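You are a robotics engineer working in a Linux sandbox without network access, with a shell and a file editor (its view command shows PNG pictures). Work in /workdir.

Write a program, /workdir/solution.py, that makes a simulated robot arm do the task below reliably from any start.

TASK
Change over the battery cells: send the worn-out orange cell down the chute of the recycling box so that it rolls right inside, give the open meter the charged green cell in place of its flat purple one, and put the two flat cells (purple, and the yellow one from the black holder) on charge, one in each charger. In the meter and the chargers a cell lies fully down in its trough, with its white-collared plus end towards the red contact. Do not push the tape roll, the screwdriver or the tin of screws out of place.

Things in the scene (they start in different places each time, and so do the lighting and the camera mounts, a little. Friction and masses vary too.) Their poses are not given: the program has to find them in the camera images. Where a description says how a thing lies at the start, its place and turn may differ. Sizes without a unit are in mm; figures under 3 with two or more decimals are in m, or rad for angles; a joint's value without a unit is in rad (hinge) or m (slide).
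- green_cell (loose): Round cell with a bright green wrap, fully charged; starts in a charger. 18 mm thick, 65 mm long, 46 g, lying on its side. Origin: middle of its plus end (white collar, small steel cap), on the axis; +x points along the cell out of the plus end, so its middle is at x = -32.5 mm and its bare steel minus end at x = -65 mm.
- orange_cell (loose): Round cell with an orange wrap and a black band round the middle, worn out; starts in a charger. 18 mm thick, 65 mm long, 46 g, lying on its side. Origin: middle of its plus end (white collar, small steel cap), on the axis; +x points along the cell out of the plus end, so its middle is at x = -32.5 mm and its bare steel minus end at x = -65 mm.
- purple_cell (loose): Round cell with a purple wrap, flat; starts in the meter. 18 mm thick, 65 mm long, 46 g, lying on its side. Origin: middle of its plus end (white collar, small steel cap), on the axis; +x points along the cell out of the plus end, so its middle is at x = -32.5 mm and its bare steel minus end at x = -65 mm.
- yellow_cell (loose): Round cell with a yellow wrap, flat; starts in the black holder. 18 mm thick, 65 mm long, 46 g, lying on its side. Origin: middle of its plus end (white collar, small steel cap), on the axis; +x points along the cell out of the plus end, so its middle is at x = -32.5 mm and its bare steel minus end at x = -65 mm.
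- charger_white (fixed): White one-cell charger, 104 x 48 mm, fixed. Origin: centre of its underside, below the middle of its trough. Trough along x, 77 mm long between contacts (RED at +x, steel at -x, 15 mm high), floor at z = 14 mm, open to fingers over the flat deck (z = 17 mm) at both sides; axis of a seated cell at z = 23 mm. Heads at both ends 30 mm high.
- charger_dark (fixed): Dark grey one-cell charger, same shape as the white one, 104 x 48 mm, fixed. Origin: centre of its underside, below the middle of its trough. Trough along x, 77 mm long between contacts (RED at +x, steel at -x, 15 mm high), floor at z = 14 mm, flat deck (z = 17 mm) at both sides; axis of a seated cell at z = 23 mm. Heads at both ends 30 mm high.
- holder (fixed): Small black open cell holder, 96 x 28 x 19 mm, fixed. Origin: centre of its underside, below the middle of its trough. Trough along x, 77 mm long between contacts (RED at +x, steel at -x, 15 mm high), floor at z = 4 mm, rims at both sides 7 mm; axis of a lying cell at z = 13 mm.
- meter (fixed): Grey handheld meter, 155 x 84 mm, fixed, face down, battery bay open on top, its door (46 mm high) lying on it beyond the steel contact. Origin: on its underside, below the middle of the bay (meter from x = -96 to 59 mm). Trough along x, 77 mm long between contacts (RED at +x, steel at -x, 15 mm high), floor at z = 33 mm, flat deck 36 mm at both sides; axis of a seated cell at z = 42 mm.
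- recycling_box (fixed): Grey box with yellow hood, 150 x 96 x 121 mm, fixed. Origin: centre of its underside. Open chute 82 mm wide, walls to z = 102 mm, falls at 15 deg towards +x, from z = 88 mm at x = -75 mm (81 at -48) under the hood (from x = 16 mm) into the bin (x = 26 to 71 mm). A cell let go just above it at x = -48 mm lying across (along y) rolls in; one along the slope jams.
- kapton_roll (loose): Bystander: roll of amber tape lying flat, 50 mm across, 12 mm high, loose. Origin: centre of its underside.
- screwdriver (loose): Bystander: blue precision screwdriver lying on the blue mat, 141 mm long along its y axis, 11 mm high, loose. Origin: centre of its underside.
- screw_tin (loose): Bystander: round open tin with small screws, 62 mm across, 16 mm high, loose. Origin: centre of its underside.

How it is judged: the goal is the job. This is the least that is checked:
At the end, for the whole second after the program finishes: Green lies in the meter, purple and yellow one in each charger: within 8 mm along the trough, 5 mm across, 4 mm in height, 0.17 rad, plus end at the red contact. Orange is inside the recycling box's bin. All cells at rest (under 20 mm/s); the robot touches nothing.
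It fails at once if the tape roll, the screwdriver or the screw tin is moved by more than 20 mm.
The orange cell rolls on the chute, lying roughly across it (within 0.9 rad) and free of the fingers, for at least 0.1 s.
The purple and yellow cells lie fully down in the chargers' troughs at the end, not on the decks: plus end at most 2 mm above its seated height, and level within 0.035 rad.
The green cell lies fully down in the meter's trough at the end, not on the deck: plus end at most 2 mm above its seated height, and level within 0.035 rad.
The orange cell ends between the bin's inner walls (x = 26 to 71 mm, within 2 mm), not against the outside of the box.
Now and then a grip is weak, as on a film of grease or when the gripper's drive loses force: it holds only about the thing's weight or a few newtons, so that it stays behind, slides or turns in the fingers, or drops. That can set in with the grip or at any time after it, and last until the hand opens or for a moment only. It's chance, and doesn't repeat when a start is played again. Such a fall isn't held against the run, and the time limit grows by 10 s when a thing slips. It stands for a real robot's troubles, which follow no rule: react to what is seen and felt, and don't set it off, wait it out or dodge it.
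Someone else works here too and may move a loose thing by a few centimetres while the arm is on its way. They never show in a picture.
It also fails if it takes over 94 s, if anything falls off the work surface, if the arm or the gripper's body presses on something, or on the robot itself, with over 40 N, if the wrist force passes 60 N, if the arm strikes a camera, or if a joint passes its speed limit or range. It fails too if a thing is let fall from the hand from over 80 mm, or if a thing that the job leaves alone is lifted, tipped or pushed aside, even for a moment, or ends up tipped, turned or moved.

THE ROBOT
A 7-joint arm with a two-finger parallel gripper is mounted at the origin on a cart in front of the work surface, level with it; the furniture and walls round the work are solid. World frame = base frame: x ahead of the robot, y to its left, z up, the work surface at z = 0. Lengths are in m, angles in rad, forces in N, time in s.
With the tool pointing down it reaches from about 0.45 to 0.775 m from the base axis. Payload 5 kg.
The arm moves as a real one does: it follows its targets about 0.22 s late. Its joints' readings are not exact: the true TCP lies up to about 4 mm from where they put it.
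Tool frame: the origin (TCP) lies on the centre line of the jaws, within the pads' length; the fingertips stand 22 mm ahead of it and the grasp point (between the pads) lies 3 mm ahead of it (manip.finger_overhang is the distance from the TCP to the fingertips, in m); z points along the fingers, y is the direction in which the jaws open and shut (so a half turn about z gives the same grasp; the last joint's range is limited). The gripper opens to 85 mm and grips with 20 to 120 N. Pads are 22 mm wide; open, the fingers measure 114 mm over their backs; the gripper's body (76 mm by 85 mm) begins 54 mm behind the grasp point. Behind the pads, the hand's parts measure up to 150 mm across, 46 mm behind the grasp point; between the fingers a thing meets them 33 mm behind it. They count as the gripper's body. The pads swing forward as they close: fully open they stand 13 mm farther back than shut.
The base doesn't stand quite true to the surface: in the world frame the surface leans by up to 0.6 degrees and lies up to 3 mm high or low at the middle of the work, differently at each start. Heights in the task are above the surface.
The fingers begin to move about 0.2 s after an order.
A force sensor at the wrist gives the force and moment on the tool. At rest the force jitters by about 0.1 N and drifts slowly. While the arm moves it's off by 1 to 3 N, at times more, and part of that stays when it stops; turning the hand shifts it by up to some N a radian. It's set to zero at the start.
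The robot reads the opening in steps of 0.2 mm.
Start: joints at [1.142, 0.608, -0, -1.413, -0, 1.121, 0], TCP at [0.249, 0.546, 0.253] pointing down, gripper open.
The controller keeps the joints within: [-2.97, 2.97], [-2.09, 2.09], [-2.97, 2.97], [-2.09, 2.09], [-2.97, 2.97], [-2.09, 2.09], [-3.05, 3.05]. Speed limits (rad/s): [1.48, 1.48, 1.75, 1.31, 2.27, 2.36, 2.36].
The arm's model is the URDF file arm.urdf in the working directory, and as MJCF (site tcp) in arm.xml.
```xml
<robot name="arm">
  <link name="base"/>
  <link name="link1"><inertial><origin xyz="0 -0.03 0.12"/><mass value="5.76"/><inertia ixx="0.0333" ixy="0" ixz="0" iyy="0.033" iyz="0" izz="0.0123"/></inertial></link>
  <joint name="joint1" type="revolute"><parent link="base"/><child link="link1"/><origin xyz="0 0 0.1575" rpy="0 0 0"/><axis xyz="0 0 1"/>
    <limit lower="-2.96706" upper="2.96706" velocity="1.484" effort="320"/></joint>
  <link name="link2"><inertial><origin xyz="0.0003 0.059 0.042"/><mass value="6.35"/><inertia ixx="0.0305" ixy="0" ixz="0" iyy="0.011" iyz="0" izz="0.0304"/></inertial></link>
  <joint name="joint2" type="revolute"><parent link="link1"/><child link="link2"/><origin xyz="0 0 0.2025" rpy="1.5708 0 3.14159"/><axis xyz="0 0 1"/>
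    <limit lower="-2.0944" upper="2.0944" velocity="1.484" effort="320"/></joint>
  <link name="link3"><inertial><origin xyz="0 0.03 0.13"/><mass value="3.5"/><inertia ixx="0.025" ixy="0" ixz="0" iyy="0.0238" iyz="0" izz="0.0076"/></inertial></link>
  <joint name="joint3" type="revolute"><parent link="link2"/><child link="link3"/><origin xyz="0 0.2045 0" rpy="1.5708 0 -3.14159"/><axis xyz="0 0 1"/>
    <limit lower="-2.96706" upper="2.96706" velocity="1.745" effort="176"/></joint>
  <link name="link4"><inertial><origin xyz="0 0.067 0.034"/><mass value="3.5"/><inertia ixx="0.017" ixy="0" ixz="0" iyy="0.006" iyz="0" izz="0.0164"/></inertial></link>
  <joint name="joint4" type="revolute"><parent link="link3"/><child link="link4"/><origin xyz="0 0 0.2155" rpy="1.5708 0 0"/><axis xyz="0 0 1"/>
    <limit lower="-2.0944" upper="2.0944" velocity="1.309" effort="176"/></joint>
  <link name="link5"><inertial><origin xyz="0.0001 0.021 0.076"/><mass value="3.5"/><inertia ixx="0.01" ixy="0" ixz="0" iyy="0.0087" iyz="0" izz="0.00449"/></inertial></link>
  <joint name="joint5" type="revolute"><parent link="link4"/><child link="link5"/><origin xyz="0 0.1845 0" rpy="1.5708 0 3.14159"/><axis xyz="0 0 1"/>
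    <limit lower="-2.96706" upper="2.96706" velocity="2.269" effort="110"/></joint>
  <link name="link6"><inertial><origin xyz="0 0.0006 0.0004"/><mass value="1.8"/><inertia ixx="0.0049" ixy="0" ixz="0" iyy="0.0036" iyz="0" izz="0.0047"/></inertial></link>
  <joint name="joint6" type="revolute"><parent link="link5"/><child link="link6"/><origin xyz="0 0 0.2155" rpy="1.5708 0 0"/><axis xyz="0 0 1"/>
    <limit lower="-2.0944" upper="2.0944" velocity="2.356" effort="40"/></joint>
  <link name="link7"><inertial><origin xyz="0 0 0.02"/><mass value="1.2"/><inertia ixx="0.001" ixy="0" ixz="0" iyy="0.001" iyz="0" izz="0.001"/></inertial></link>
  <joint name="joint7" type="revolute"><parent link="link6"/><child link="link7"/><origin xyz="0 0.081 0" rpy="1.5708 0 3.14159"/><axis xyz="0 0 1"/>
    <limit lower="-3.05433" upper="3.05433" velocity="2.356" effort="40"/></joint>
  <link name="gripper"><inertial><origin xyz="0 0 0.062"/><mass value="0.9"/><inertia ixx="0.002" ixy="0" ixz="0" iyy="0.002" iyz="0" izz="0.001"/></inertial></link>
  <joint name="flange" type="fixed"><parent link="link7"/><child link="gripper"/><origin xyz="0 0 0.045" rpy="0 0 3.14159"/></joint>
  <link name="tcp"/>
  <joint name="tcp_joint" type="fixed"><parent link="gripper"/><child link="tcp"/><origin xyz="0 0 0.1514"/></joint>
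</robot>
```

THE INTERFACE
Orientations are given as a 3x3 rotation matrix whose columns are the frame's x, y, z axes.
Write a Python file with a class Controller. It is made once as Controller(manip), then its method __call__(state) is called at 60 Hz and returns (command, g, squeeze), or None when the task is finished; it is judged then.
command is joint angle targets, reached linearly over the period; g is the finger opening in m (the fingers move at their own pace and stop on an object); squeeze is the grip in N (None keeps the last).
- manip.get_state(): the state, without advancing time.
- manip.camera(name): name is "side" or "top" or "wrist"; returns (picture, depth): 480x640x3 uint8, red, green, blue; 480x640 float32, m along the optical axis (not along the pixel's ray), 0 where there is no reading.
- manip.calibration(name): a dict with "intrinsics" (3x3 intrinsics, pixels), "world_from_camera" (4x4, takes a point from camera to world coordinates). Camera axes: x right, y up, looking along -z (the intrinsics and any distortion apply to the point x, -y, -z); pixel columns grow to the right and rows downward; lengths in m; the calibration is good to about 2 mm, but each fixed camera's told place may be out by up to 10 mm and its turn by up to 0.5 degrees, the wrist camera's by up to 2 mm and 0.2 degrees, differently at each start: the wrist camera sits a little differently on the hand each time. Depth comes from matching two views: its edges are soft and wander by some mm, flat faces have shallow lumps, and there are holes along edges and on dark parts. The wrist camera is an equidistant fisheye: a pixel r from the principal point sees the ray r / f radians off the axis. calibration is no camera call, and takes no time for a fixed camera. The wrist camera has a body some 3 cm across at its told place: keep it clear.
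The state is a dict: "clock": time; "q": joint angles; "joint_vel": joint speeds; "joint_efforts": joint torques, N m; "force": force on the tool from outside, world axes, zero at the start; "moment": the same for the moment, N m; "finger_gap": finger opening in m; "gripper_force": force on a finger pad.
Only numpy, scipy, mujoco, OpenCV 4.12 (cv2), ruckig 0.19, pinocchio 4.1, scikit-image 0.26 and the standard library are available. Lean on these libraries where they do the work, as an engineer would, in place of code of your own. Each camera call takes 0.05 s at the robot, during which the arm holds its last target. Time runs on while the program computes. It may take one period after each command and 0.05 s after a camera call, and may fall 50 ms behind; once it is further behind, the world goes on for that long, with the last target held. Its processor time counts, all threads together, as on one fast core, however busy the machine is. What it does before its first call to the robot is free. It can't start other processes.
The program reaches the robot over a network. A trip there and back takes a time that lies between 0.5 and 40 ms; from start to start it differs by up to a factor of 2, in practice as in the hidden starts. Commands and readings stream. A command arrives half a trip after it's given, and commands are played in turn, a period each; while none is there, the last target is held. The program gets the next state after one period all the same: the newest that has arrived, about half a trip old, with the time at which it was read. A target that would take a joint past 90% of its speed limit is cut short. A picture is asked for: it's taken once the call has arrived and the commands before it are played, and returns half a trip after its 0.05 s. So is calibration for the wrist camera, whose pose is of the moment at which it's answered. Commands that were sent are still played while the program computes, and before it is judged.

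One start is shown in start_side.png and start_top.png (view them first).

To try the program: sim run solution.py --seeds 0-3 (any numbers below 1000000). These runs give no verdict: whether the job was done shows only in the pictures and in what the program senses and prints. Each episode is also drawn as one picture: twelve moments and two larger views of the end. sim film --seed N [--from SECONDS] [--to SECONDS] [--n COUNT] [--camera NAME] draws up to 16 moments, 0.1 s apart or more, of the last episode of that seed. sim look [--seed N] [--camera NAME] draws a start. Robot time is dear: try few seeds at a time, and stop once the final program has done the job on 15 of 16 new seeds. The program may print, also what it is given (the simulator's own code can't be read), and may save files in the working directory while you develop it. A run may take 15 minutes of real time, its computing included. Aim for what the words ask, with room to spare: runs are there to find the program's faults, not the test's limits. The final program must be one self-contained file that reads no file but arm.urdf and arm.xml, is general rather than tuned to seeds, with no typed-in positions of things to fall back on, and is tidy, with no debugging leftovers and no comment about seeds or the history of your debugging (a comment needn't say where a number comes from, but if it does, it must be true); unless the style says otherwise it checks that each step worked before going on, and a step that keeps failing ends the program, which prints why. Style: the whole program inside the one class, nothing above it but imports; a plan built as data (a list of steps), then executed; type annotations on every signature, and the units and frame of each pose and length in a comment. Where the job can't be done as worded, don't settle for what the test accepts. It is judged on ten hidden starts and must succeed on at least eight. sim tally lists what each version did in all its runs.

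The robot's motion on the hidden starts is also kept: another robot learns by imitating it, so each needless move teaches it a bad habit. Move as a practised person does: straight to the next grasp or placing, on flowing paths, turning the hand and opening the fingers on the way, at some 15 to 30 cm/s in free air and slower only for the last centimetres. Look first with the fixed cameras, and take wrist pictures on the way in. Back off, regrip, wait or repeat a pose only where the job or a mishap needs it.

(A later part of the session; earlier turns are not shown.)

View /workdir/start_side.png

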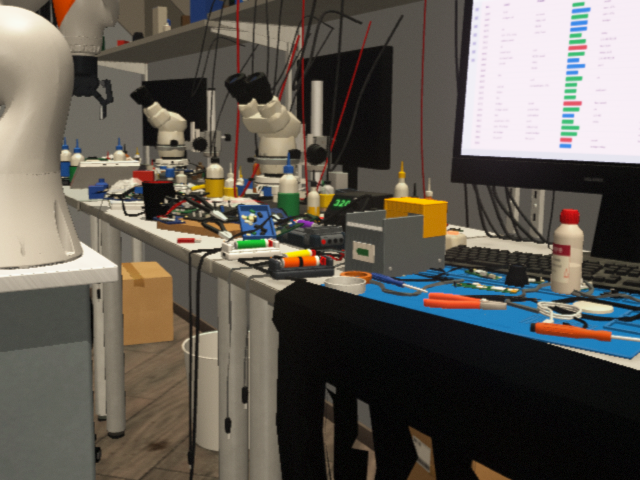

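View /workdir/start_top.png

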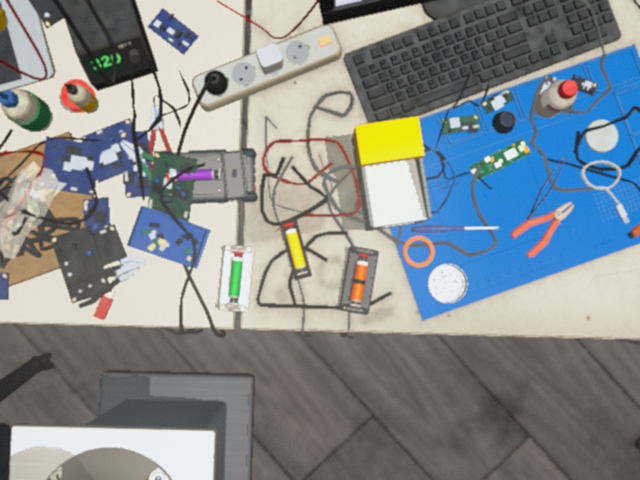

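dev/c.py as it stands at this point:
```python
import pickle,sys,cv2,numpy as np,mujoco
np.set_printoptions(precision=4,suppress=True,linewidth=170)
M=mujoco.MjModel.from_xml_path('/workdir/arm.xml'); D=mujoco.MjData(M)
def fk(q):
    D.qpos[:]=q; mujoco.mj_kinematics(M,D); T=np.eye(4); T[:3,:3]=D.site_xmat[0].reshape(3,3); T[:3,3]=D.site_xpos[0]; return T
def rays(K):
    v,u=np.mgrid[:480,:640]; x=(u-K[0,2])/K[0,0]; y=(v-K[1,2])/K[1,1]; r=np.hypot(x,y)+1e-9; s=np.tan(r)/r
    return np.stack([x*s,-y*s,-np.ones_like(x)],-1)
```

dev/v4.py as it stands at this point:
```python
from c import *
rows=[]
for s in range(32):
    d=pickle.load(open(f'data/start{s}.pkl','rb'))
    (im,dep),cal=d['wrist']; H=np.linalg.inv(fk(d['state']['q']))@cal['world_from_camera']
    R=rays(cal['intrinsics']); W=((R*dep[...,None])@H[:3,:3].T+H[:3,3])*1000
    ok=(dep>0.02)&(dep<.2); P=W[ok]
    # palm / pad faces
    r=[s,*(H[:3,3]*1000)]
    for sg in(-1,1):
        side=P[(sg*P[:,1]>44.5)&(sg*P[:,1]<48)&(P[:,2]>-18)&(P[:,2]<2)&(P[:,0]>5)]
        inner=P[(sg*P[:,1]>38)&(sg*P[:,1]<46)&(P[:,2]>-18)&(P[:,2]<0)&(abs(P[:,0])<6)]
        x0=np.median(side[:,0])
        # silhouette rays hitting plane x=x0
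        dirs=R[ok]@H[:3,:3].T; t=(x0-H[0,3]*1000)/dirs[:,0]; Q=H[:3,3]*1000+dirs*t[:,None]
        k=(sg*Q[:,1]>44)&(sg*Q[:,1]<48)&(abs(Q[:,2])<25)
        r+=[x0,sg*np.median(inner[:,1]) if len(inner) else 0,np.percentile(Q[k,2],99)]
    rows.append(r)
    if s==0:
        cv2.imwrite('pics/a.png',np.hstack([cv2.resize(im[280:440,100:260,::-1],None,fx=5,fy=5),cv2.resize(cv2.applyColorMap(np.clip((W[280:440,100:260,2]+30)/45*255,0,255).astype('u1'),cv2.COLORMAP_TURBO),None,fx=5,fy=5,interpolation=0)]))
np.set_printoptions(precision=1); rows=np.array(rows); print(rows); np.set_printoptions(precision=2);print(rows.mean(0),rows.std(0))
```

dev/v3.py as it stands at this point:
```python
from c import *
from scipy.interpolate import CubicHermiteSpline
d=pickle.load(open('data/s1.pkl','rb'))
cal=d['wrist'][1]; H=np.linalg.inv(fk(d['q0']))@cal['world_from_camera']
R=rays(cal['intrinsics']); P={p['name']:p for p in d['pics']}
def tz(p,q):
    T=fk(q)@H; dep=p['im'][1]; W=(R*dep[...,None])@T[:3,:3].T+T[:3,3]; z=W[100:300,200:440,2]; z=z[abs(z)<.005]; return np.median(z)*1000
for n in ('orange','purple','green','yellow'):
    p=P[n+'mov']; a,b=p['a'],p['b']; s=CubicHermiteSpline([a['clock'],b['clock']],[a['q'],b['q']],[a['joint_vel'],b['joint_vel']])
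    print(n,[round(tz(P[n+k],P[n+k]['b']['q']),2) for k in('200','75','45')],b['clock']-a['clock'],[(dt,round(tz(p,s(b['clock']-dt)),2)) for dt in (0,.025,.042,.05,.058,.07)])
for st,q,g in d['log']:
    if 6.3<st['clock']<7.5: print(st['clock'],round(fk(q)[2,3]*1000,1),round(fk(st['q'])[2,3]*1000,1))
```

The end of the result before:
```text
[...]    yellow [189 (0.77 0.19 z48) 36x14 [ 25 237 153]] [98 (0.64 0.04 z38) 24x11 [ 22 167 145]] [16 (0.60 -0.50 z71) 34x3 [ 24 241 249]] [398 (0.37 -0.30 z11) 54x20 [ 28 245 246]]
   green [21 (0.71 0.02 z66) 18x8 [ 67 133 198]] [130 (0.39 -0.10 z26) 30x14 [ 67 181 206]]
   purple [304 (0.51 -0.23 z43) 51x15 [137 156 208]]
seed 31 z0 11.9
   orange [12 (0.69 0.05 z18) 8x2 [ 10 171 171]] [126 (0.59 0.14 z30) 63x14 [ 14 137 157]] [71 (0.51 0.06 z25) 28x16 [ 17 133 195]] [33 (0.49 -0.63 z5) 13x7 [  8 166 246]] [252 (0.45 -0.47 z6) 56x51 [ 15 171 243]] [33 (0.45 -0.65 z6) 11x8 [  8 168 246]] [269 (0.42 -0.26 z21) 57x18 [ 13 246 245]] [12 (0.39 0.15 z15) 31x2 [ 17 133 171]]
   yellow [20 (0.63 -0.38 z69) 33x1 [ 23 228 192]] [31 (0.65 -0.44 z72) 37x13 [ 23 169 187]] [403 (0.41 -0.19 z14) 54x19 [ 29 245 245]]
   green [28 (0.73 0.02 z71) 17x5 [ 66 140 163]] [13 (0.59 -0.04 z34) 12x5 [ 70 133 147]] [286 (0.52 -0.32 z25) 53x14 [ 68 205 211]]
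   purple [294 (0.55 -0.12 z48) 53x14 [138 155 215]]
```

```bash
cd /workdir; cat > solution.py <<'E'
from __future__ import annotations

from collections.abc import Generator
from typing import Any, NamedTuple

import cv2
import mujoco
import numpy as np
from ruckig import InputParameter, Ruckig, Synchronization, Trajectory
from scipy.optimize import least_squares


class Controller:
    """Changes over four battery cells between two chargers, a meter and a recycling box.

    The top camera gives the layout; the wrist camera refines each grasp and placing on the way
    in and checks the result on the way out. Motions are generators that yield once a period.

    Lengths are in m, angles in rad, times in s and forces in N. Points and directions are in
    the world frame unless a comment says otherwise. The tool frame has its origin at the tips
    of the shut fingers, z along the fingers and x towards the wrist camera. A hand pose is
    (radius, azimuth, twist, height): cylindrical world coordinates of that origin, and the
    angle of the last joint.
    """

    class Step(NamedTuple):
        cell: str
        source: str
        target: str

    class Pose(NamedTuple):
        """A cell, or the place for one."""
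        centre: np.ndarray      # m, middle of the cell; world frame, or tool frame when held
        axis: np.ndarray        # unit vector towards the plus end, same frame
        whole: bool = True      # seen over its whole length
        ended: bool = True      # an end was seen, which fixes the place along the axis

    class View(NamedTuple):
        hsv: np.ndarray
        depth: np.ndarray       # m along the optical axis, 0 where unknown
        rays: np.ndarray        # per pixel, camera frame, scaled to a depth of 1
        camera: np.ndarray      # 4x4 world from camera, m
        tool: np.ndarray        # 4x4 world from tool at the moment of the picture, m

    class Mishap(Exception):
        """A step went wrong and may be tried again."""

    class Failure(Exception):
        """The job cannot go on."""

    # Each target is emptied by the step before it. Chargers are named after their first cell.
    PLAN = [
        Step("orange", "orange's charger", "chute"),
        Step("purple", "meter", "orange's charger"),
        Step("green", "green's charger", "meter"),
        Step("yellow", "holder", "green's charger"),
    ]
    ATTEMPTS = 6

    # OpenCV HSV bounds; the hue of red runs on past 180.
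    COLOURS = {
        "orange": ((7, 150, 90), (17, 255, 255)),
        "yellow": ((20, 140, 100), (35, 255, 255)),
        "green": ((58, 135, 80), (76, 255, 255)),
        "purple": ((128, 100, 70), (148, 255, 255)),
        "red": ((173, 130, 80), (185, 255, 255)),
        "hood": ((16, 130, 120), (35, 255, 255)),
    }

    # Cells and troughs, m. Places along the axis count from the middle towards the plus end.
    RADIUS = 0.009
    HALF_LENGTH = 0.0325
    WRAP = (-0.030, 0.0265)         # the coloured part; the white collar follows it
    CONTACT_ALONG = 0.0403          # middle of the red contact's top face
    CONTACT_ABOVE = 0.006           # that face, over the axis of a seated cell
    SEAT_HEIGHT = {"orange's charger": 0.023, "green's charger": 0.023,
                   "meter": 0.042, "holder": 0.013}     # axis over the work surface

    # Recycling box, m, in its own frame.
    HOOD_CENTRE_X, HOOD_TOP, HOOD_SIZE = 0.0455, 0.121, (0.059, 0.096)
    WALL_Y, WALL_TOP = 0.0445, 0.102
    RELEASE_X, RELEASE_FLOOR, SLOPE = -0.048, 0.081, np.radians(15.0)
    BIN_X = (0.016, 0.075)

    # Hand.
    SQUEEZE = 25.0                  # N
    OPENING = 0.036                 # m, to come down round a cell and to let it go
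    CHUTE_OPENING = 0.050           # m, so that the cell can roll off under the finger
    EMPTY_GAP = 0.011               # m; the fingers hold nothing below this
    BITE = 0.0035                   # m, fingertips below the axis; the decks are 0.006 below it
    PAD_CORNER = (0.0104, -0.0182)  # m, tool x and z of an open pad's corner in the depth picture
    # Boxes that bound hand, held cell and camera, m: tool x range, half width, height over tips.
    OUTLINE = [(-0.033, 0.033, 0.025, -0.006), (-0.015, 0.015, 0.045, 0.035),
               (-0.020, 0.020, 0.070, 0.060), (-0.038, 0.038, 0.043, 0.070),
               (0.054, 0.090, 0.025, 0.122)]

    # Motion.
    PERIOD = 1.0 / 60.0             # s
    SPEED, CLIMB, CREEP = 0.27, 0.18, 0.06      # m/s: across, up and down, last centimetres
    TWIST_SPEED, TWIST_RANGE = 1.6, 3.0         # rad/s, rad
    REACH = (0.34, 0.78)            # m, radii at which the hand can work
    UPRIGHT_RADIUS = 0.422          # m; nearer to the base the hand has to lean
    HOVER = 0.025                   # m over a grasp or placing, where the last picture is taken
    MARGIN = 0.018                  # m kept over everything on the way
    BUMP = 12.0                     # N of unexpected upward force that ends a descent
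    PICTURE_AGE = 0.047             # s from a picture to the first state that follows it
    MAP_STEP, MAP_CORNER, MAP_SIZE = 0.004, -1.0, 500   # height map: m, m (world x and y), cells

    def __init__(self, manip: Any) -> None:
        self.manip = manip
        self.model = mujoco.MjModel.from_xml_path("arm.xml")
        self.data = mujoco.MjData(self.model)
        links = np.linalg.norm(self.model.body_pos[1:], axis=1)
        # m: shoulder height, then the lengths of upper arm, forearm and wrist to fingertips
        self.shoulder, self.upper_arm, self.forearm, self.hand = links.reshape(4, 2).sum(axis=1)
        self.hand += self.model.site_pos[0, 2] + manip.finger_overhang
        self.outline = np.array([(x, y, height) for x0, x1, half, height in self.OUTLINE
                                 for x in np.linspace(x0, x1, 5)
                                 for y in np.linspace(-half, half, 9)])

        self.state = manip.get_state()
        self.motion = np.zeros((3, 4))      # commanded hand pose, its speed and acceleration
        self.motion[0] = self._measured_pose()
        self.opening = float(self.state["finger_gap"])

        self.cells: dict[str, Controller.Pose] = {}     # where each cell was last seen
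        self.seats: dict[str, Controller.Pose] = {}     # where a cell lies in each trough
        self.visited: set[str] = set()                  # troughs measured by the wrist camera
        self.held: Controller.Pose | None = None        # the cell in the hand, tool frame
        self.grasp_tool = np.eye(4)                     # world from tool at the last grasp, m
        self.box = np.eye(4)                            # world from recycling box, m
        self.top_shift: np.ndarray | None = None        # m, correction to the top camera's place
        self.program = self._run()

    def __call__(self, state: dict[str, Any]) -> tuple[np.ndarray, float, float] | None:
        self.state = state
        try:
            next(self.program)
        except StopIteration:
            return None
        return self._joints(self.motion[0]), self.opening, self.SQUEEZE

    # ------------------------------------------------------------------ the job

    def _run(self) -> Generator[None, None, None]:
        try:
            self._survey()
            for step in self.PLAN:
                yield from self._execute(step, lost=False)
            yield from self._move_up(self.HOVER)
            yield from self._settle(0.004)
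            for step in self._undone():
                print(f"The {step.cell} cell has left its place.")
                yield from self._execute(step, lost=True)
                yield from self._move_up(self.HOVER)
            print("All four cells are in place.")
        except self.Failure as failure:
            print(f"Stopped: {failure}.")
            yield from self._move_up(0.0)

    def _execute(self, step: Step, lost: bool) -> Generator[None, None, None]:
        """Carries one cell to its target, starting over after a mishap."""
        for _ in range(self.ATTEMPTS):
            try:
                if self.held is None:
                    if lost and not (yield from self._search(step)):
                        return
                    yield from self._pick(step)
                yield from self._place(step)
                return
            except self.Mishap as mishap:
                print(f"At {self.state['clock']:.1f} s, {step.cell} cell: {mishap}.")
                lost = True
        raise self.Failure(f"the {step.cell} cell was not placed in {self.ATTEMPTS} attempts")

    def _pick(self, step: Step) -> Generator[None, None, None]:
        self.opening = self.OPENING
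        if self.top_shift is None or not self.cells[step.cell].whole:
            yield from self._travel(self._above(self._grasp_pose(step)), early=0.7)
            self._sight(self._wrist_view(), step)
        for _ in range(3):
            aim = self._grasp_pose(step)
            yield from self._travel(self._above(aim))
            if not self._sight(self._wrist_view(), step):
                raise self.Mishap("it is not where it was")
            grasp = self._grasp_pose(step)
            if self._distance(aim, grasp) < 0.010:
                break
        else:
            raise self.Mishap("it keeps moving")
        yield from self._descend(grasp)
        yield from self._grip()
        self.grasp_tool = self._tool(self.state["q"])
        self.held = self._transform(np.linalg.inv(self.grasp_tool), self.cells[step.cell])

    def _grip(self) -> Generator[None, None, None]:
        self.opening = 0.0
        for _ in range(round(1.2 / self.PERIOD)):
            yield
            if self.state["finger_gap"] < self.EMPTY_GAP:
                break
            if (self.state["gripper_force"] > 0.6 * self.SQUEEZE
                    and self.state["finger_gap"] < 2.3 * self.RADIUS):
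                return
        yield from self._let_go(self.OPENING)
        raise self.Mishap("the fingers got no firm hold")

    def _place(self, step: Step) -> Generator[None, None, None]:
        for _ in range(3):
            aim = self._release_pose(step.target)
            yield from self._travel(self._above(aim))
            view = self._wrist_view()
            self._sight_held(view, step)
            if step.target == "chute":
                self._sight_chute(view)
            else:
                self._sight_contact(view, step.target)
            release = self._release_pose(step.target)
            if self._distance(aim, release) < 0.010:
                break
        else:
            raise self.Mishap("it keeps shifting in the fingers")
        yield from self._descend(release)
        rolls = step.target == "chute"
        yield from self._let_go(self.CHUTE_OPENING if rolls else self.OPENING)
        yield from self._move_up(0.045 if rolls else 0.030, self.CLIMB * 0.6)
        place = self._seat(step.target)
        cell = self._find_close(self._wrist_view(), step.cell, place.centre, 0.09)
        self.cells[step.cell] = cell or place
        if cell is None and (rolls or not place.whole):
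            return      # out of sight under the hood, or under whatever covers the trough
        if cell is None or not self._in_place(cell, step.target):
            raise self.Mishap(f"it did not come to lie in the {step.target}")

    def _let_go(self, opening: float) -> Generator[None, None, None]:
        """Opens the fingers (m) and returns as they come clear of the cell."""
        self.held = None
        self.opening = opening
        for _ in range(round(1.0 / self.PERIOD)):
            yield
            if self.state["finger_gap"] > 2.0 * self.RADIUS:
                return

    def _search(self, step: Step) -> Generator[None, None, bool]:
        """Finds a lost cell at rest. Returns whether it still has to be carried to its target."""
        self.opening = self.OPENING
        here = self.motion[0].copy()
        over_box = self._over_box(self._position(here), 0.03)
        yield from self._move_up(0.02)
        lookouts = [here + (0.0, swing, 0.0, 0.0) for swing in (0.0, 0.35, -0.35)]
        for lookout in [None] + lookouts:
            if lookout is not None:
                lookout[3] = 0.22
                yield from self._travel(lookout, arrival=0.0)
            cell = yield from self._watch(step.cell)
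            if cell is not None:
                self.cells[step.cell] = cell
                return not self._in_place(cell, step.target)
            if over_box and step.target == "chute" and lookout is not None:
                return False
        raise self.Failure(f"the {step.cell} cell is nowhere to be seen")

    def _watch(self, name: str) -> Generator[None, None, Pose | None]:
        """The cell's pose once it has stopped rolling, or None if no camera shows it."""
        last = None
        for _ in range(12):
            cell = self._find_close(self._wrist_view(), name, self.cells[name].centre, 0.6)
            if cell is None or not cell.whole:
                rough = self._find_from_top(self._top_view(), name, (0.0, 0.115))
                if rough is not None and rough.whole:
                    cell = rough._replace(whole=False)
            if cell is None:
                return None
            if last is not None and np.linalg.norm(cell.centre - last.centre) < 0.003:
                break
            last = cell
            for _ in range(round(0.15 / self.PERIOD)):
                yield
        return cell

    def _undone(self) -> list[Step]:
        """The steps whose cell the top camera shows away from its target."""
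        view = self._top_view()
        undone = []
        for step in self.PLAN:
            cell = self._find_from_top(view, step.cell, (0.005, 0.115))
            away = None if cell is None else cell.centre - self._seat(step.target).centre
            if away is not None and cell.whole and (
                    step.target == "chute" or np.linalg.norm(away[:2]) > 0.015):
                self.cells[step.cell] = cell
                undone.append(step)
        return undone

    def _in_place(self, cell: Pose, target: str) -> bool:
        if target == "chute":
            x = (np.linalg.inv(self.box) @ np.append(cell.centre, 1.0))[0]
            return self._over_box(cell.centre, 0.0) and self.BIN_X[0] < x < self.BIN_X[1]
        seat = self.seats[target]
        along, across, up = np.abs((cell.centre - seat.centre) @ self._level_frame(seat.axis))
        if not (cell.whole and seat.whole):
            return along < 0.03 and across < 0.006 and up < 0.0025
        return (along < 0.0075 and across < 0.004 and up < 0.002
                and cell.axis @ seat.axis > np.cos(0.13) and abs(cell.axis[2]) < 0.04)

    def _over_box(self, point: np.ndarray, margin: float) -> bool:
        x, y = (np.linalg.inv(self.box) @ np.append(point, 1.0))[:2]
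        return abs(x) < self.BIN_X[1] + margin and abs(y) < self.WALL_Y + margin

    # ------------------------------------------------------------------ where the hand goes

    def _seat(self, target: str) -> Pose:
        """Where a cell should lie in a trough, or on the chute before it rolls."""
        if target != "chute":
            return self.seats[target]
        height = self.RELEASE_FLOOR + self.RADIUS / np.cos(self.SLOPE)
        across = self.box[:3, 1]
        # Either way round will do: take the one that leaves the hand turned for the meter.
        return self.Pose((self.box @ (self.RELEASE_X, 0.0, height, 1.0))[:3],
                         np.copysign(1.0, across @ self.seats["meter"].axis) * across)

    def _grasp_pose(self, step: Step) -> np.ndarray:
        """Hand pose on the cell's middle, the way round that needs least turning overall."""
        cell, seat = self.cells[step.cell], self._seat(step.target)
        tips = cell.centre - (0.0, 0.0, self.BITE)
        if not self.REACH[0] < np.hypot(*tips[:2]) < self.REACH[1]:
            raise self.Failure(f"the {step.cell} cell lies out of reach")
        options = []
        for way in (1.0, -1.0):
            grasp = self._hand_pose(tips, way * cell.axis)
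            release = self._hand_pose(seat.centre, seat.axis * (1 if step.target == "chute" else way))
            cost = abs(grasp[2] - self.motion[0, 2]) + abs(release[2] - grasp[2])
            cost += 100.0 * (abs(grasp[2]) > self.TWIST_RANGE)
            cost += 10.0 * (abs(release[2]) > self.TWIST_RANGE)
            options.append((cost, way, grasp))
        return min(options)[2]

    def _release_pose(self, target: str) -> np.ndarray:
        """Hand pose that puts the held cell's lowest point just over its place."""
        seat, held = self._seat(target), self.held
        way = 1.0 if target == "chute" else np.copysign(1.0, held.axis[0])
        pose = self._hand_pose(seat.centre, way * seat.axis)
        pose[2] = np.clip(pose[2], -self.TWIST_RANGE, self.TWIST_RANGE)
        turn = self._tool(self._joints(pose))[:3, :3]
        tilt = abs((turn @ held.axis)[2])
        sag = self.HALF_LENGTH * tilt + self.RADIUS * (np.sqrt(1.0 - tilt ** 2) - 1.0)
        drop = 0.004 if target == "chute" else 0.001
        tips = seat.centre + (0.0, 0.0, sag + drop) - turn @ held.centre
        tips[2] = max(tips[2], seat.centre[2] - self.BITE + drop)
        pose = self._hand_pose(tips, way * seat.axis)
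        pose[2] = np.clip(pose[2], -self.TWIST_RANGE, self.TWIST_RANGE)
        return pose

    def _above(self, pose: np.ndarray) -> np.ndarray:
        return pose + (0.0, 0.0, 0.0, self.HOVER)

    @staticmethod
    def _hand_pose(tips: np.ndarray, heading: np.ndarray) -> np.ndarray:
        """Hand pose with the fingertips at a point (m) and tool x along a direction."""
        azimuth = np.arctan2(tips[1], tips[0])
        twist = (azimuth - np.arctan2(heading[1], heading[0]) + np.pi) % (2.0 * np.pi) - np.pi
        return np.array([np.hypot(tips[0], tips[1]), azimuth, twist, tips[2]])

    @staticmethod
    def _position(pose: np.ndarray) -> np.ndarray:
        return np.array([pose[0] * np.cos(pose[1]), pose[0] * np.sin(pose[1]), pose[3]])

    @staticmethod
    def _distance(a: np.ndarray, b: np.ndarray) -> np.ndarray:
        """Level distance (m) between hand poses, counting a turn by the sweep of a cell's end."""
        d = a - b
        return np.sqrt(d[..., 0] ** 2 + (b[0] * d[..., 1]) ** 2
                       + (0.035 * (d[..., 1] - d[..., 2])) ** 2)

    @staticmethod
    def _level_frame(heading: np.ndarray) -> np.ndarray:
        """3x3 frame with z up and x over the given direction."""
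        c, s = heading[:2] / np.linalg.norm(heading[:2])
        return np.array([[c, -s, 0.0], [s, c, 0.0], [0.0, 0.0, 1.0]])

    @staticmethod
    def _transform(frame: np.ndarray, pose: Pose) -> Pose:
        return pose._replace(centre=frame[:3, :3] @ pose.centre + frame[:3, 3],
                             axis=frame[:3, :3] @ pose.axis)

    # ------------------------------------------------------------------ kinematics and motion

    def _tool(self, joints: np.ndarray) -> np.ndarray:
        """4x4 world from tool, m."""
        self.data.qpos[:] = joints
        mujoco.mj_kinematics(self.model, self.data)
        tool = np.eye(4)
        tool[:3, :3] = self.data.site_xmat[0].reshape(3, 3)
        tool[:3, 3] = self.data.site_xpos[0] + self.manip.finger_overhang * tool[:3, 2]
        return tool

    def _measured_pose(self) -> np.ndarray:
        tool = self._tool(self.state["q"])
        return self._hand_pose(tool[:3, 3], tool[:3, 0])

    def _joints(self, pose: np.ndarray) -> np.ndarray:
        """Joint angles for a hand pose, with the arm in one upright plane."""
        radius, azimuth, twist, height = pose
        lean = np.arcsin(max(self.UPRIGHT_RADIUS - radius, 0.0) / self.hand)
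        out = radius + self.hand * np.sin(lean)
        up = height + self.hand * np.cos(lean) - self.shoulder
        a, b = self.upper_arm, self.forearm
        elbow = np.arccos(min((out ** 2 + up ** 2 - a ** 2 - b ** 2) / (2.0 * a * b), 0.995))
        shoulder = np.arctan2(out, up) - np.arctan2(b * np.sin(elbow), a + b * np.cos(elbow))
        return np.array([azimuth, shoulder, 0.0, -elbow, 0.0, np.pi + lean - shoulder - elbow, twist])

    @staticmethod
    def _profile(start: np.ndarray, goal: np.ndarray, speed: np.ndarray,
                 acceleration: np.ndarray, end_speed: float = 0.0) -> Trajectory:
        """Jerk-limited motion from rows of position, speed and acceleration to a goal."""
        count = len(goal)
        request, trajectory = InputParameter(count), Trajectory(count)
        request.current_position, request.current_velocity, request.current_acceleration = (
            np.asarray(start).tolist())
        request.target_position = goal.tolist()
        request.target_velocity = [end_speed] * count
        request.max_velocity = speed.tolist()
        request.max_acceleration = acceleration.tolist()
        request.max_jerk = (8.0 * acceleration).tolist()
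        request.synchronization = Synchronization.Phase
        Ruckig(count).calculate(request, trajectory)
        return trajectory

    def _level_profile(self, goal: np.ndarray) -> Trajectory:
        """Motion of radius, azimuth and twist from the present command to a hand pose."""
        radius = max(goal[0], self.motion[0, 0])
        way = np.abs(goal[:2] - self.motion[0, :2]) * (1.0, radius)
        share = np.maximum(way / (np.linalg.norm(way) + 1e-9), 0.4) / (1.0, radius)
        return self._profile(self.motion[:, :3], goal[:3],
                             np.append(self.SPEED * share, self.TWIST_SPEED),
                             np.array([0.8, 0.8 / radius, 5.0]))

    def _height_profile(self, start: np.ndarray, height: float, speed: float,
                        end_speed: float = 0.0) -> Trajectory:
        return self._profile(start, np.array([height]), np.array([speed]), np.array([0.8]), end_speed)

    @staticmethod
    def _sample(trajectory: Trajectory, time: float) -> np.ndarray:
        return np.array(trajectory.at_time(min(max(time, 0.0), trajectory.duration)))

    def _tick(self) -> Generator[None, None, None]:
        """Lets one period pass and notices a cell that has left the fingers."""
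        yield
        if self.held is not None and self.state["finger_gap"] < self.EMPTY_GAP:
            self.held = None
            raise self.Mishap("it slipped from the fingers")

    def _travel(self, goal: np.ndarray, arrival: float = CREEP,
                early: float = 0.0) -> Generator[None, None, None]:
        """Arcs over whatever is in the way and reaches a hand pose sinking at `arrival` (m/s).

        With `early` (s), returns that long before the level motion ends, still under way.
        """
        level = self._level_profile(goal)
        times = np.linspace(0.0, level.duration, 40)
        path = np.array([self._sample(level, time)[0] for time in times])
        between = ((self._distance(path, self.motion[0, :3]) > 0.003)
                   & (self._distance(path, goal[:3]) > 0.003))
        times, floor = times[between], self._clear_heights(path[between])
        cruise = max(self.motion[0, 3], goal[3] + 0.1 * arrival, floor.max(initial=0.0) + 0.005)
        rise = self._height_profile(self.motion[:, 3:], cruise, self.CLIMB)

        delay = 0.0     # s of rising before the level motion starts
        if not self.motion[1, :3].any():
            while not self._clears(rise, times + delay, floor):
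                delay += 0.05
        times = times + delay
        end = delay + level.duration
        turn = max(end - 2.0, 0.0)      # s, when rising gives way to sinking
        while True:
            sink = self._height_profile(self._sample(rise, turn), goal[3], self.CLIMB, -arrival)
            later = times >= turn
            if turn + sink.duration >= end and self._clears(sink, times[later] - turn, floor[later]):
                break
            turn += 0.05

        for time in np.arange(self.PERIOD, end - early if early else turn + sink.duration, self.PERIOD):
            self.motion[:, :3] = self._sample(level, time - delay)
            self.motion[:, 3:] = self._sample(rise, time) if time < turn else self._sample(sink, time - turn)
            yield from self._tick()

    def _clears(self, profile: Trajectory, times: np.ndarray, floor: np.ndarray) -> bool:
        return all(self._sample(profile, time)[0, 0] >= low for time, low in zip(times, floor))

    def _clear_heights(self, path: np.ndarray) -> np.ndarray:
        """Least fingertip height (m) for each (radius, azimuth, twist) of a path."""
        radius, azimuth, twist = path.T[:, :, None]
        spots = (radius * np.exp(1j * azimuth)
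                 + (self.outline[:, 0] + 1j * self.outline[:, 1]) * np.exp(1j * (azimuth - twist)))
        spots = np.stack([spots.real, spots.imag])
        if self.top_shift is not None:
            spots -= self.top_shift[:2, None, None]
        i, j = ((spots - self.MAP_CORNER) / self.MAP_STEP).astype(int)
        return (self.heights[i, j] - self.outline[:, 2]).max(axis=1, initial=0.0) + self.MARGIN

    def _descend(self, goal: np.ndarray) -> Generator[None, None, None]:
        """Creeps down to a hand pose, and backs off if the hand meets something."""
        level = self._level_profile(goal)
        sink = self._height_profile(self.motion[:, 3:], goal[3], self.CREEP)
        resting_force = self.state["force"][2]
        for time in np.arange(self.PERIOD, sink.duration + 2.0, self.PERIOD):
            self.motion[:, :3] = self._sample(level, time)
            self.motion[:, 3:] = self._sample(sink, time)
            yield from self._tick()
            if self.state["force"][2] - resting_force > self.BUMP:
                self.motion[:] = 0.0
                self.motion[0] = self._measured_pose() + (0.0, 0.0, 0.0, 0.008)
                raise self.Mishap("the hand met something on the way down")
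            if time >= max(sink.duration, level.duration) and self._lag() < 0.003:
                return

    def _move_up(self, distance: float, end_speed: float = 0.0) -> Generator[None, None, None]:
        """Rises by a distance (m) while any level motion is braked."""
        level = self._level_profile(self.motion[0] + 0.2 * self.motion[1])
        rise = self._height_profile(self.motion[:, 3:], self.motion[0, 3] + distance,
                                    self.CLIMB, end_speed)
        duration = max(level.duration, rise.duration)
        for time in np.arange(self.PERIOD, duration + self.PERIOD, self.PERIOD):
            self.motion[:, :3] = self._sample(level, time)
            self.motion[:, 3:] = self._sample(rise, time)
            yield from self._tick()
        self.motion[1:, :3] = 0.0

    def _settle(self, tolerance: float) -> Generator[None, None, None]:
        for _ in range(round(1.0 / self.PERIOD)):
            if self._lag() < tolerance:
                return
            yield

    def _lag(self) -> float:
        """How far (m) the fingertips are behind the command."""
        return np.linalg.norm(self._tool(self.state["q"])[:3, 3] - self._position(self.motion[0]))

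    # ------------------------------------------------------------------ cameras

    @staticmethod
    def _ray_table(intrinsics: np.ndarray, fisheye: bool) -> np.ndarray:
        row, column = np.mgrid[:480, :640].astype(np.float32)
        x = (column - float(intrinsics[0, 2])) / float(intrinsics[0, 0])
        y = (row - float(intrinsics[1, 2])) / float(intrinsics[1, 1])
        if fisheye:
            angle = np.hypot(x, y) + 1e-9
            x, y = np.tan(angle) / angle * np.stack([x, y])
        return np.stack([x, -y, -np.ones_like(x)], axis=-1)

    def _top_view(self) -> View:
        picture, depth = self.manip.camera("top")
        return self.View(cv2.cvtColor(picture, cv2.COLOR_RGB2HSV), depth, self.top_rays,
                         self.top_camera, self._tool(self.state["q"]))

    def _wrist_view(self) -> View:
        """A wrist picture, with the moving arm's pose interpolated to the moment it was taken."""
        before = self.manip.get_state()
        picture, depth = self.manip.camera("wrist")
        after = self.manip.get_state()
        back = min(self.PICTURE_AGE / max(after["clock"] - before["clock"], 1e-6), 1.0)
        tool = self._tool(after["q"] + back * (before["q"] - after["q"]))
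        return self.View(cv2.cvtColor(picture, cv2.COLOR_RGB2HSV), depth, self.wrist_rays,
                         tool @ self.wrist_mount, tool)

    @staticmethod
    def _points(view: View, pixels: tuple) -> np.ndarray:
        """World points (m) of the pixels (rows, columns)."""
        local = view.rays[pixels] * view.depth[pixels][..., None]
        return local.reshape(-1, 3) @ view.camera[:3, :3].T + view.camera[:3, 3]

    def _cloud(self, view: View, stride: int) -> np.ndarray:
        pixels = np.s_[::stride, ::stride]
        return self._points(view, pixels)[view.depth[pixels].ravel() > 0.0]

    @staticmethod
    def _on_plane(view: View, pixels: tuple, height: float) -> np.ndarray:
        """Where the pixels' rays meet a level plane: sharper at edges than the depth is."""
        rays = view.rays[pixels] @ view.camera[:3, :3].T
        return view.camera[:3, 3] + rays * (height - view.camera[2, 3]) / rays[:, 2:]

    def _project_wrist(self, view: View, points: np.ndarray) -> tuple[tuple, np.ndarray]:
        """Pixels (rows, columns) and depths (m) of world points in a wrist view."""
        x, y, z = np.moveaxis((points - view.camera[:3, 3]) @ view.camera[:3, :3], -1, 0)
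        off_axis = np.hypot(x, y) + 1e-9
        scale = self.wrist_intrinsics[0, 0] * np.arctan2(off_axis, -z) / off_axis
        row = np.clip(np.rint(self.wrist_intrinsics[1, 2] - scale * y), 0, 479).astype(int)
        column = np.clip(np.rint(self.wrist_intrinsics[0, 2] + scale * x), 0, 639).astype(int)
        return (row, column), -z

    def _mask(self, view: View, colour: str) -> np.ndarray:
        low, high = self.COLOURS[colour]
        mask = cv2.inRange(view.hsv, low, high)
        if high[0] > 180:
            mask |= cv2.inRange(view.hsv, (0, *low[1:]), (high[0] - 180, *high[1:]))
        return mask

    def _blobs(self, view: View, colour: str, heights: tuple[float, float],
               near: np.ndarray, within: float) -> list[tuple[tuple, np.ndarray]]:
        """Pixels and points of a colour's patches, largest first, in an upright cylinder (m)."""
        rows, columns = np.nonzero((self._mask(view, colour) > 0) & (view.depth > 0.0))
        points = self._points(view, (rows, columns))
        keep = ((points[:, 2] > heights[0]) & (points[:, 2] < heights[1])
                & (np.linalg.norm(points[:, :2] - near[:2], axis=1) < within))
        rows, columns, points = rows[keep], columns[keep], points[keep]
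        if not len(points):
            return []
        i, j = ((points[:, :2] - points[:, :2].min(axis=0)) / 0.002).astype(int).T
        grid = np.zeros((i.max() + 1, j.max() + 1), np.uint8)
        grid[i, j] = 1
        # Closing gaps of a centimetre joins the parts that a cable or the black band divides.
        labels = cv2.connectedComponents(cv2.dilate(grid, np.ones((5, 5), np.uint8)))[1][i, j]
        sizes = np.bincount(labels)
        members = [labels == label for label in np.argsort(-sizes)[:12] if sizes[label] >= 15]
        return [((rows[member], columns[member]), points[member]) for member in members]

    @staticmethod
    def _spread(points: np.ndarray) -> tuple[np.ndarray, float, float]:
        """Long direction, length (m) and width (m) of an evenly filled patch."""
        variances, directions = np.linalg.eigh(np.cov(points.T))
        width, length = np.sqrt(12.0 * np.abs(variances[-2:]))
        return directions[:, -1], length, width

    # ------------------------------------------------------------------ the first look

    def _survey(self) -> None:
        """Calibrates the cameras and finds the layout before the arm moves."""
        self._calibrate_wrist()
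        calibration = self.manip.calibration("top")
        self.top_rays = self._ray_table(calibration["intrinsics"], fisheye=False)
        self.top_camera = np.array(calibration["world_from_camera"])
        view = self._top_view()
        cloud = self._cloud(view, 2)
        radius = np.hypot(cloud[:, 0], cloud[:, 1])
        on_surface = (np.abs(cloud[:, 2]) < 0.02) & (radius > self.REACH[0]) & (radius < self.REACH[1])
        surface = (0.0, 0.0, np.percentile(cloud[on_surface, 2], 35))
        self.top_camera[:3, 3] -= surface
        self._map_heights(view, cloud - surface)
        self._find_box(view)
        for step in self.PLAN:
            height = self.SEAT_HEIGHT[step.source]
            cell = self._find_from_top(view, step.cell, (height - 0.010, height + 0.022))
            if cell is None:
                raise self.Failure(f"the top camera does not show the {step.cell} cell")
            cell.centre[2] = height
            self.cells[step.cell] = self.seats[step.source] = self._face_contact(view, cell)

    def _calibrate_wrist(self) -> None:
        """Takes the camera's told place on the hand and trims it by how it sees the open pads."""
        calibration = self.manip.calibration("wrist")
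        self.wrist_intrinsics = calibration["intrinsics"]
        self.wrist_rays = self._ray_table(self.wrist_intrinsics, fisheye=True)
        self.wrist_mount = np.linalg.inv(self._tool(self.state["q"])) @ calibration["world_from_camera"]
        view = self._wrist_view()._replace(camera=self.wrist_mount)
        points = self._points(view, np.nonzero((view.depth > 0.02) & (view.depth < 0.2)))
        eye, errors = self.wrist_mount[:3, 3], []
        for side in (1.0, -1.0):
            beyond = side * points[:, 1] - self.state["finger_gap"] / 2.0
            on_pad = (points[:, 2] > -0.040) & (points[:, 2] < -0.022)
            flank = points[on_pad & (beyond > 0.002) & (beyond < 0.0055) & (points[:, 0] > 0.005)]
            face = points[on_pad & (np.abs(beyond) < 0.004) & (np.abs(points[:, 0]) < 0.006)]
            if min(len(flank), len(face)) < 20:
                return
            x = np.median(flank[:, 0])
            flat = eye + (points - eye) * (x - eye[0]) / (points[:, :1] - eye[0])
            beyond = side * flat[:, 1] - self.state["finger_gap"] / 2.0
            tip = np.percentile(flat[(beyond > 0.0015) & (beyond < 0.0055)
                                     & (np.abs(flat[:, 2] + 0.022) < 0.025), 2], 99)
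            errors.append((x - self.PAD_CORNER[0], np.median(face[:, 1]), tip - self.PAD_CORNER[1]))
        self.wrist_mount[:3, 3] -= np.clip(np.mean(errors, axis=0), -0.002, 0.002)

    def _map_heights(self, view: View, cloud: np.ndarray) -> None:
        """Height map (m) of the scene; what lies outside the picture is crossed at start height."""
        corners = self._on_plane(view, ([0, 0, 479, 479], [0, 639, 639, 0]), 0.05)
        self.heights = np.full((self.MAP_SIZE,) * 2, self.motion[0, 3] - 0.03, np.float32)
        corners = ((corners[:, 1::-1] - self.MAP_CORNER) / self.MAP_STEP).astype(np.int32)
        cv2.fillConvexPoly(self.heights, corners, 0.02)
        cloud = cloud[(cloud[:, 2] > 0.0) & (np.abs(cloud[:, :2]).max(axis=1) < -self.MAP_CORNER)]
        i, j = ((cloud[:, :2] - self.MAP_CORNER) / self.MAP_STEP).astype(int).T
        np.maximum.at(self.heights, (i, j), cloud[:, 2].astype(np.float32))
        self.heights = cv2.dilate(self.heights, np.ones((5, 5), np.uint8))

    def _find_box(self, view: View) -> None:
        """Finds the recycling box by its yellow hood; the chute is on the hood's higher side."""
        count, labels, stats, _ = cv2.connectedComponentsWithStats(self._mask(view, "hood"))
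        for label in np.argsort(-stats[1:, cv2.CC_STAT_AREA])[:6] + 1:
            patch = (labels == label) & (view.depth > 0.0)
            if not patch.any() or abs(np.median(self._points(view, np.nonzero(patch))[:, 2])
                                      - self.HOOD_TOP) > 0.015:
                continue
            lit = (labels == label) & (view.hsv[..., 2] > 0.8 * np.median(view.hsv[patch, 2]))
            top = self._on_plane(view, np.nonzero(lit), self.HOOD_TOP)[:, :2]
            centre, size, angle = cv2.minAreaRect(top.astype(np.float32))
            if np.abs(np.sort(size) - self.HOOD_SIZE).max() > 0.015:
                continue
            angle = np.radians(angle + 90.0 * (size[0] > size[1]))
            heading = np.array([np.cos(angle), np.sin(angle)])
            sides = centre + np.outer((0.07, -0.07), heading)
            ahead, behind = self.heights[tuple(((sides - self.MAP_CORNER) / self.MAP_STEP).astype(int).T)]
            heading *= np.copysign(1.0, abs(ahead - self.RELEASE_FLOOR) - abs(behind - self.RELEASE_FLOOR))
            self.box[:3, :3] = self._level_frame(heading)
            self.box[:2, 3] = centre - self.HOOD_CENTRE_X * heading
            return
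        raise self.Failure("the top camera does not show the recycling box")

    def _find_from_top(self, view: View, name: str, heights: tuple[float, float]) -> Pose | None:
        """Rough pose of the most cell-like patch of a colour; which end is plus is left open."""
        best, best_score = None, 0.0
        for pixels, points in self._blobs(view, name, heights, self.box[:3, 3], 0.5):
            centre = np.append(points[:, :2].mean(axis=0), np.median(points[:, 2]) - 0.005)
            axis, length, width = self._spread(points[:, :2])
            saturation, value = np.median(view.hsv[pixels], axis=0)[1:] / 255.0
            score = len(points) * (saturation * value) ** 3
            if (length < 0.068 and 0.007 < width < 0.025 and score > best_score
                    and np.hypot(*centre[:2]) < self.REACH[1]):
                whole = length > 0.048 and width > 0.012
                best, best_score = self.Pose(centre, np.append(axis, 0.0), whole, False), score
        return best

    def _face_contact(self, view: View, cell: Pose) -> Pose:
        """Points a seated cell's axis at the red contact or, if none shows, at what hides it."""
        frame = self._level_frame(cell.axis)
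        red = (self._on_plane(view, np.nonzero(self._mask(view, "red")), cell.centre[2]) - cell.centre) @ frame
        red = red[(np.abs(red[:, 0]) < 0.048) & (np.abs(red[:, 1]) < 0.008)]
        cloud = (self._cloud(view, 3) - cell.centre) @ frame
        cloud = cloud[(np.abs(cloud[:, 0]) < 0.055) & (np.abs(cloud[:, 1]) < 0.015)]
        votes = np.sign(red[:, 0]).sum() if len(red) > 8 else np.cov(cloud[:, 0], cloud[:, 2])[0, 1]
        axis = np.copysign(1.0, votes) * cell.axis
        return cell._replace(centre=cell.centre - np.mean(self.WRAP) * axis, axis=axis)

    # ------------------------------------------------------------------ close looks

    def _sight(self, view: View, step: Step) -> bool:
        """Measures the cell to be picked and, on the first approach, the trough it lies in."""
        cell = self._find_close(view, step.cell, self.cells[step.cell].centre, 0.09)
        if cell is not None:
            self.cells[step.cell] = cell
        if step.source in self.visited:
            return cell is not None
        before = self.seats[step.source]
        contact = self._find_contact(view, before, 0.025 if before.whole else 0.045)
        if cell is not None and self._lies_in(cell, before, contact):
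            axis = self._level_frame(cell.axis)[:, 0]
            if contact is not None:
                axis *= np.copysign(1.0, (contact - cell.centre) @ axis)
            self.seats[step.source] = cell._replace(axis=axis)
        elif contact is not None:
            centre = contact - self.CONTACT_ALONG * before.axis - (0.0, 0.0, self.CONTACT_ABOVE)
            self.seats[step.source] = before._replace(centre=centre)
        else:
            return cell is not None
        if self.top_shift is None and before.whole and not before.ended:
            self._shift_layout(self.seats[step.source].centre - before.centre, step)
        return cell is not None

    def _lies_in(self, cell: Pose, seat: Pose, contact: np.ndarray | None) -> bool:
        """Whether a cell lies in a trough that is known roughly, or by its contact."""
        if contact is None:
            return (np.linalg.norm(cell.centre - seat.centre) < (0.022 if seat.whole else 0.045)
                    and abs(cell.centre[2] - seat.centre[2]) < 0.009)
        along, across, up = (contact - cell.centre) @ self._level_frame(cell.axis)
        return (abs(abs(along) - self.CONTACT_ALONG) < 0.008 and abs(across) < 0.005
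                and abs(up - self.CONTACT_ABOVE) < 0.004)

    def _shift_layout(self, shift: np.ndarray, measured: Step) -> None:
        """Moves all that only the top camera has seen by that camera's error (m)."""
        self.top_shift = shift
        self.top_camera[:3, 3] += shift
        self.box[:3, 3] += shift
        for step in self.PLAN:
            if step != measured and step.source not in self.visited:
                seat = self.seats[step.source]
                self.cells[step.cell] = self.seats[step.source] = seat._replace(centre=seat.centre + shift)

    def _sight_held(self, view: View, step: Step) -> None:
        """Measures how the cell lies in the fingers, where it may have slid or turned."""
        tips = view.tool[:3, 3]
        cell = self._find_close(view, step.cell, tips, 0.06, held=True)
        if cell is None:
            raise self.Mishap("the wrist camera does not show it in the fingers")
        self.held = self._transform(np.linalg.inv(view.tool), cell)
        seat = self.seats[step.source]
        if not seat.ended:
            # The cell's ends were hidden in the trough: tell from the grip where they were.
            lay = self._transform(self.grasp_tool, self.held)
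            axis = np.copysign(1.0, lay.axis @ seat.axis) * seat.axis
            centre = seat.centre + ((lay.centre - seat.centre) @ axis) * axis
            self.seats[step.source] = seat._replace(centre=centre, axis=axis, ended=True)

    def _sight_contact(self, view: View, target: str) -> None:
        """Lines the trough up with its red contact, if that shows."""
        seat = self.seats[target]
        contact = self._find_contact(view, seat, 0.012)
        if contact is not None:
            centre = contact - self.CONTACT_ALONG * seat.axis
            self.seats[target] = seat._replace(centre=np.append(centre[:2], seat.centre[2]))

    def _sight_chute(self, view: View) -> None:
        """Corrects the box's place by the wall under the camera and by the chute's floor."""
        turn, origin = self.box[:3, :3], self.box[:3, 3]
        x, y, z = ((self._cloud(view, 3) - origin) @ turn).T
        side = np.copysign(1.0, (view.camera[:3, 3] - origin) @ turn[:, 1])
        near = np.abs(x - self.RELEASE_X) < 0.022
        over_floor = z - self.RELEASE_FLOOR + (x - self.RELEASE_X) * np.tan(self.SLOPE)
        floor = near & (np.abs(y) < 0.028) & (np.abs(over_floor) < 0.012)
        wall = near & (np.abs(side * y - self.WALL_Y) < 0.025) & (np.abs(z - self.WALL_TOP) < 0.010)
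        if min(floor.sum(), wall.sum()) > 30:
            crest = wall & (z > np.percentile(z[wall], 80) - 0.002)
            origin += turn @ (0.0, np.median(y[crest]) - side * self.WALL_Y, np.median(over_floor[floor]))

    def _find_contact(self, view: View, seat: Pose, within: float) -> np.ndarray | None:
        """Middle (m) of the red contact's top face, if it shows in full near its expected place."""
        expected = seat.centre + self.CONTACT_ALONG * seat.axis + (0.0, 0.0, self.CONTACT_ABOVE)
        heights = (expected[2] - 0.010, expected[2] + 0.008)
        for (rows, columns), points in self._blobs(view, "red", heights, expected, within + 0.01):
            height = np.percentile(points[:, 2], 85)
            top = points[:, 2] > height - 0.003
            face = self._on_plane(view, (rows[top], columns[top]), height)
            if len(face) < 15:
                continue
            _, length, width = self._spread(face[:, :2])
            if 0.0145 < length < 0.021 and width < 0.007:
                return face.mean(axis=0)
        return None

    def _find_close(self, view: View, name: str, near: np.ndarray, within: float,
                    held: bool = False) -> Pose | None:
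        """Pose of a cell in a wrist view, within a level distance (m) of a point."""
        heights = (near[2] - 0.03, near[2] + 0.05) if held else (-0.005, 0.115)
        for pixels, points in self._blobs(view, name, heights, near, within)[:4]:
            inner = points[np.abs(points[:, 2] - np.median(points[:, 2])) < (0.03 if held else 0.015)]
            if len(inner) < 60:
                continue
            _, length, width = self._spread(inner[:, :2])
            if length > 0.075 or width > 0.028:
                continue
            cylinder = self._fit_cylinder(view, name, pixels, level=length < 0.04 and not held)
            if cylinder is not None:
                return self._find_ends(view, name, *cylinder)
        return None

    def _fit_cylinder(self, view: View, name: str, pixels: tuple,
                      level: bool) -> tuple[np.ndarray, np.ndarray] | None:
        """A point (m) and the direction of the axis, from a patch's depth and its silhouette.

        The silhouette only has to lie inside the cylinder, so part of the cell may be hidden.
        A short patch says little about its tilt; with `level` it is taken to have none.
        """
        patch = np.zeros(view.depth.shape, np.uint8)
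        patch[pixels] = 255
        square = np.ones((3, 3), np.uint8)
        patch = cv2.dilate(patch, square, iterations=2) & self._mask(view, name)
        core = np.nonzero((cv2.erode(patch, square, iterations=2) > 0) & (view.depth > 0.0))
        rim = np.nonzero(patch - cv2.erode(patch, square))
        if len(core[0]) < 30:
            return None
        points = self._points(view, tuple(index[::len(index) // 250 + 1] for index in core))
        rays = view.rays[tuple(index[::len(index) // 120 + 1] for index in rim)] @ view.camera[:3, :3].T
        eye, middle = view.camera[:3, 3], np.median(points, axis=0)

        def cylinder(guess: np.ndarray, frame: np.ndarray) -> tuple[np.ndarray, np.ndarray]:
            axis = frame @ (1.0, guess[0], guess[1])
            return middle + frame[:, 1:] @ guess[2:], axis / np.linalg.norm(axis)

        def misfit(guess: np.ndarray, frame: np.ndarray) -> np.ndarray:
            point, axis = cylinder(guess, frame)
            cross = np.array([[0.0, -axis[2], axis[1]], [axis[2], 0.0, -axis[0]], [-axis[1], axis[0], 0.0]])
            surface = np.linalg.norm((points - point) @ cross, axis=1) - self.RADIUS
            normals = rays @ cross
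            outside = np.abs(normals @ (point - eye)) / np.linalg.norm(normals, axis=1) - self.RADIUS
            return 1000.0 * np.concatenate([surface, 2.0 * np.maximum(outside, 0.0),
                                            np.full(40, 0.05 * level * axis[2])])

        direction = self._spread(points)[0]
        frames = [np.linalg.qr(np.column_stack([direction, eye - middle]), mode="complete")[0]]
        if level:
            frames = [self._level_frame(self._level_frame(direction) @ (np.cos(turn), np.sin(turn), 0.0))
                      for turn in np.radians([0.0, 60.0, 120.0])]
        fits = []
        for frame in frames:
            inwards = 0.007 * (middle - eye) / np.linalg.norm(middle - eye)
            fits.append(least_squares(misfit, np.append((0.0, 0.0), inwards @ frame[:, 1:]), args=(frame,),
                                      loss="soft_l1", x_scale=(1.0, 1.0, 0.02, 0.02), ftol=1e-3, max_nfev=12))
        best = int(np.argmin([fit.cost for fit in fits]))
        if fits[best].cost > 0.9 * len(points):
            return None
        return cylinder(fits[best].x, frames[best])

    def _find_ends(self, view: View, name: str, point: np.ndarray, axis: np.ndarray) -> Pose:
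        """Slides the pattern of wrap, collar and free space along the axis, both ways round."""
        pitch = 0.0005      # m between samples
        places = np.arange(-160, 161) * pitch
        facing = view.camera[:3, 3] - point
        facing -= (facing @ axis) * axis
        facing /= np.linalg.norm(facing)
        angles = np.radians([-24.0, -12.0, 0.0, 12.0, 24.0])[:, None, None]
        normals = np.cos(angles) * facing + np.sin(angles) * np.cross(axis, facing)
        pixels, depth = self._project_wrist(view, point + places[:, None] * axis + self.RADIUS * normals)
        behind = np.where(view.depth[pixels] > 0.0, view.depth[pixels] - depth, np.nan)
        wrap = self._mask(view, name)[pixels] > 0
        pale = (view.hsv[pixels][..., 1] < 70) & (view.hsv[pixels][..., 2] > 120)
        collar = (pale & (np.abs(behind) < 0.002)).mean(axis=0)
        free = (~wrap & (behind > 0.003)).mean(axis=0)
        wrap = wrap.mean(axis=0)

        along = np.arange(-80, 81) * pitch
        on_wrap = (along >= self.WRAP[0]) & (along <= self.WRAP[1])
        on_cell = np.abs(along) <= self.HALF_LENGTH
        on_collar = on_cell & (along > self.WRAP[1])
        past_end = ~on_cell & (np.abs(along) < self.HALF_LENGTH + 0.004)
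        patterns = [(wrap, 2.0 * on_wrap), (collar, 1.0 * on_collar - past_end),
                    (free, 0.5 * past_end - on_cell)]
        scores = np.array([sum(np.correlate(seen, pattern[::way], "valid") for seen, pattern in patterns)
                           for way in (1, -1)])
        flipped = int(scores[1].max() > scores[0].max())
        likely = places[80:-80][scores[flipped] > scores.max() - 1.5]
        return self.Pose(point + likely.mean() * axis, -axis if flipped else axis,
                         whole=wrap.sum() * pitch > 0.044, ended=np.ptp(likely) < 0.006)
E
python - <<'E'
s=open('/workdir/solution.py').read()
s=s.replace("""        self.grasp_tool = self._tool(self.state["q"])
""","""        self.visited.add(step.source)
        self.grasp_tool = self._tool(self.state["q"])
""")
open('/workdir/solution.py','w').write(s)
E
cat > dev/off.py <<'E'
from c import *
import time
sys.path.insert(0,'/workdir')
from solution import Controller
class Fake:
    finger_overhang=0.022
    def __init__(s,d,st): s.d=d; s.st=st
    def get_state(s): return s.st
    def camera(s,n): return s.d[n][0]
    def calibration(s,n): return s.d[n][1]
def load(f):
    d=pickle.load(open(f,'rb')); st=d['state'] if 'state' in d else dict(d['log'][0][0])
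    c=Controller(Fake(d,st)); return c,d
def ps(p): return 'None' if p is None else '(%.1f %.1f %.1f y%.3f p%.3f %s%s)'%(*(p.centre*1000),np.arctan2(p.axis[1],p.axis[0]),p.axis[2],'W' if p.whole else '-','E' if p.ended else '-')
if __name__=='__main__':
    for s in range(32):
        c,d=load(f'data/start{s}.pkl'); t=time.process_time(); c._survey(); t=time.process_time()-t
        print(s,'%.2f'%t,*[ps(p) for p in c.cells.values()],(c.box[:2,3]*1000).round(),'%.2f'%np.arctan2(c.box[1,0],c.box[0,0]),(c.wrist_mount[:3,3]*1000).round(1))
    c,d=load('data/s1.pkl'); c._survey()
    for p in d['pics']:
        n=[k for k in c.cells if p['name'].startswith(k)][0]
        q=p['b']['q']+min(1,.047/(p['b']['clock']-p['a']['clock']))*(p['a']['q']-p['b']['q'])
        T=c._tool(q); v=c.View(cv2.cvtColor(p['im'][0],cv2.COLOR_RGB2HSV),p['im'][1],c.wrist_rays,T@c.wrist_mount,T)
        held=p['b']['finger_gap']<.02
        t=time.process_time(); r=c._find_close(v,n,T[:3,3] if held else c.cells[n].centre,.09,held); t=time.process_time()-t
        k=c._find_contact(v,c.cells[n],.025)
        if held: r=c._transform(np.linalg.inv(T),r)
        print(p['name'],ps(r),'%.3f'%t,None if k is None else (k*1000).round(1), '' if held or k is None else ((k-r.centre)@c._level_frame(r.axis)*1000).round(1))
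E
python dev/off.py
```

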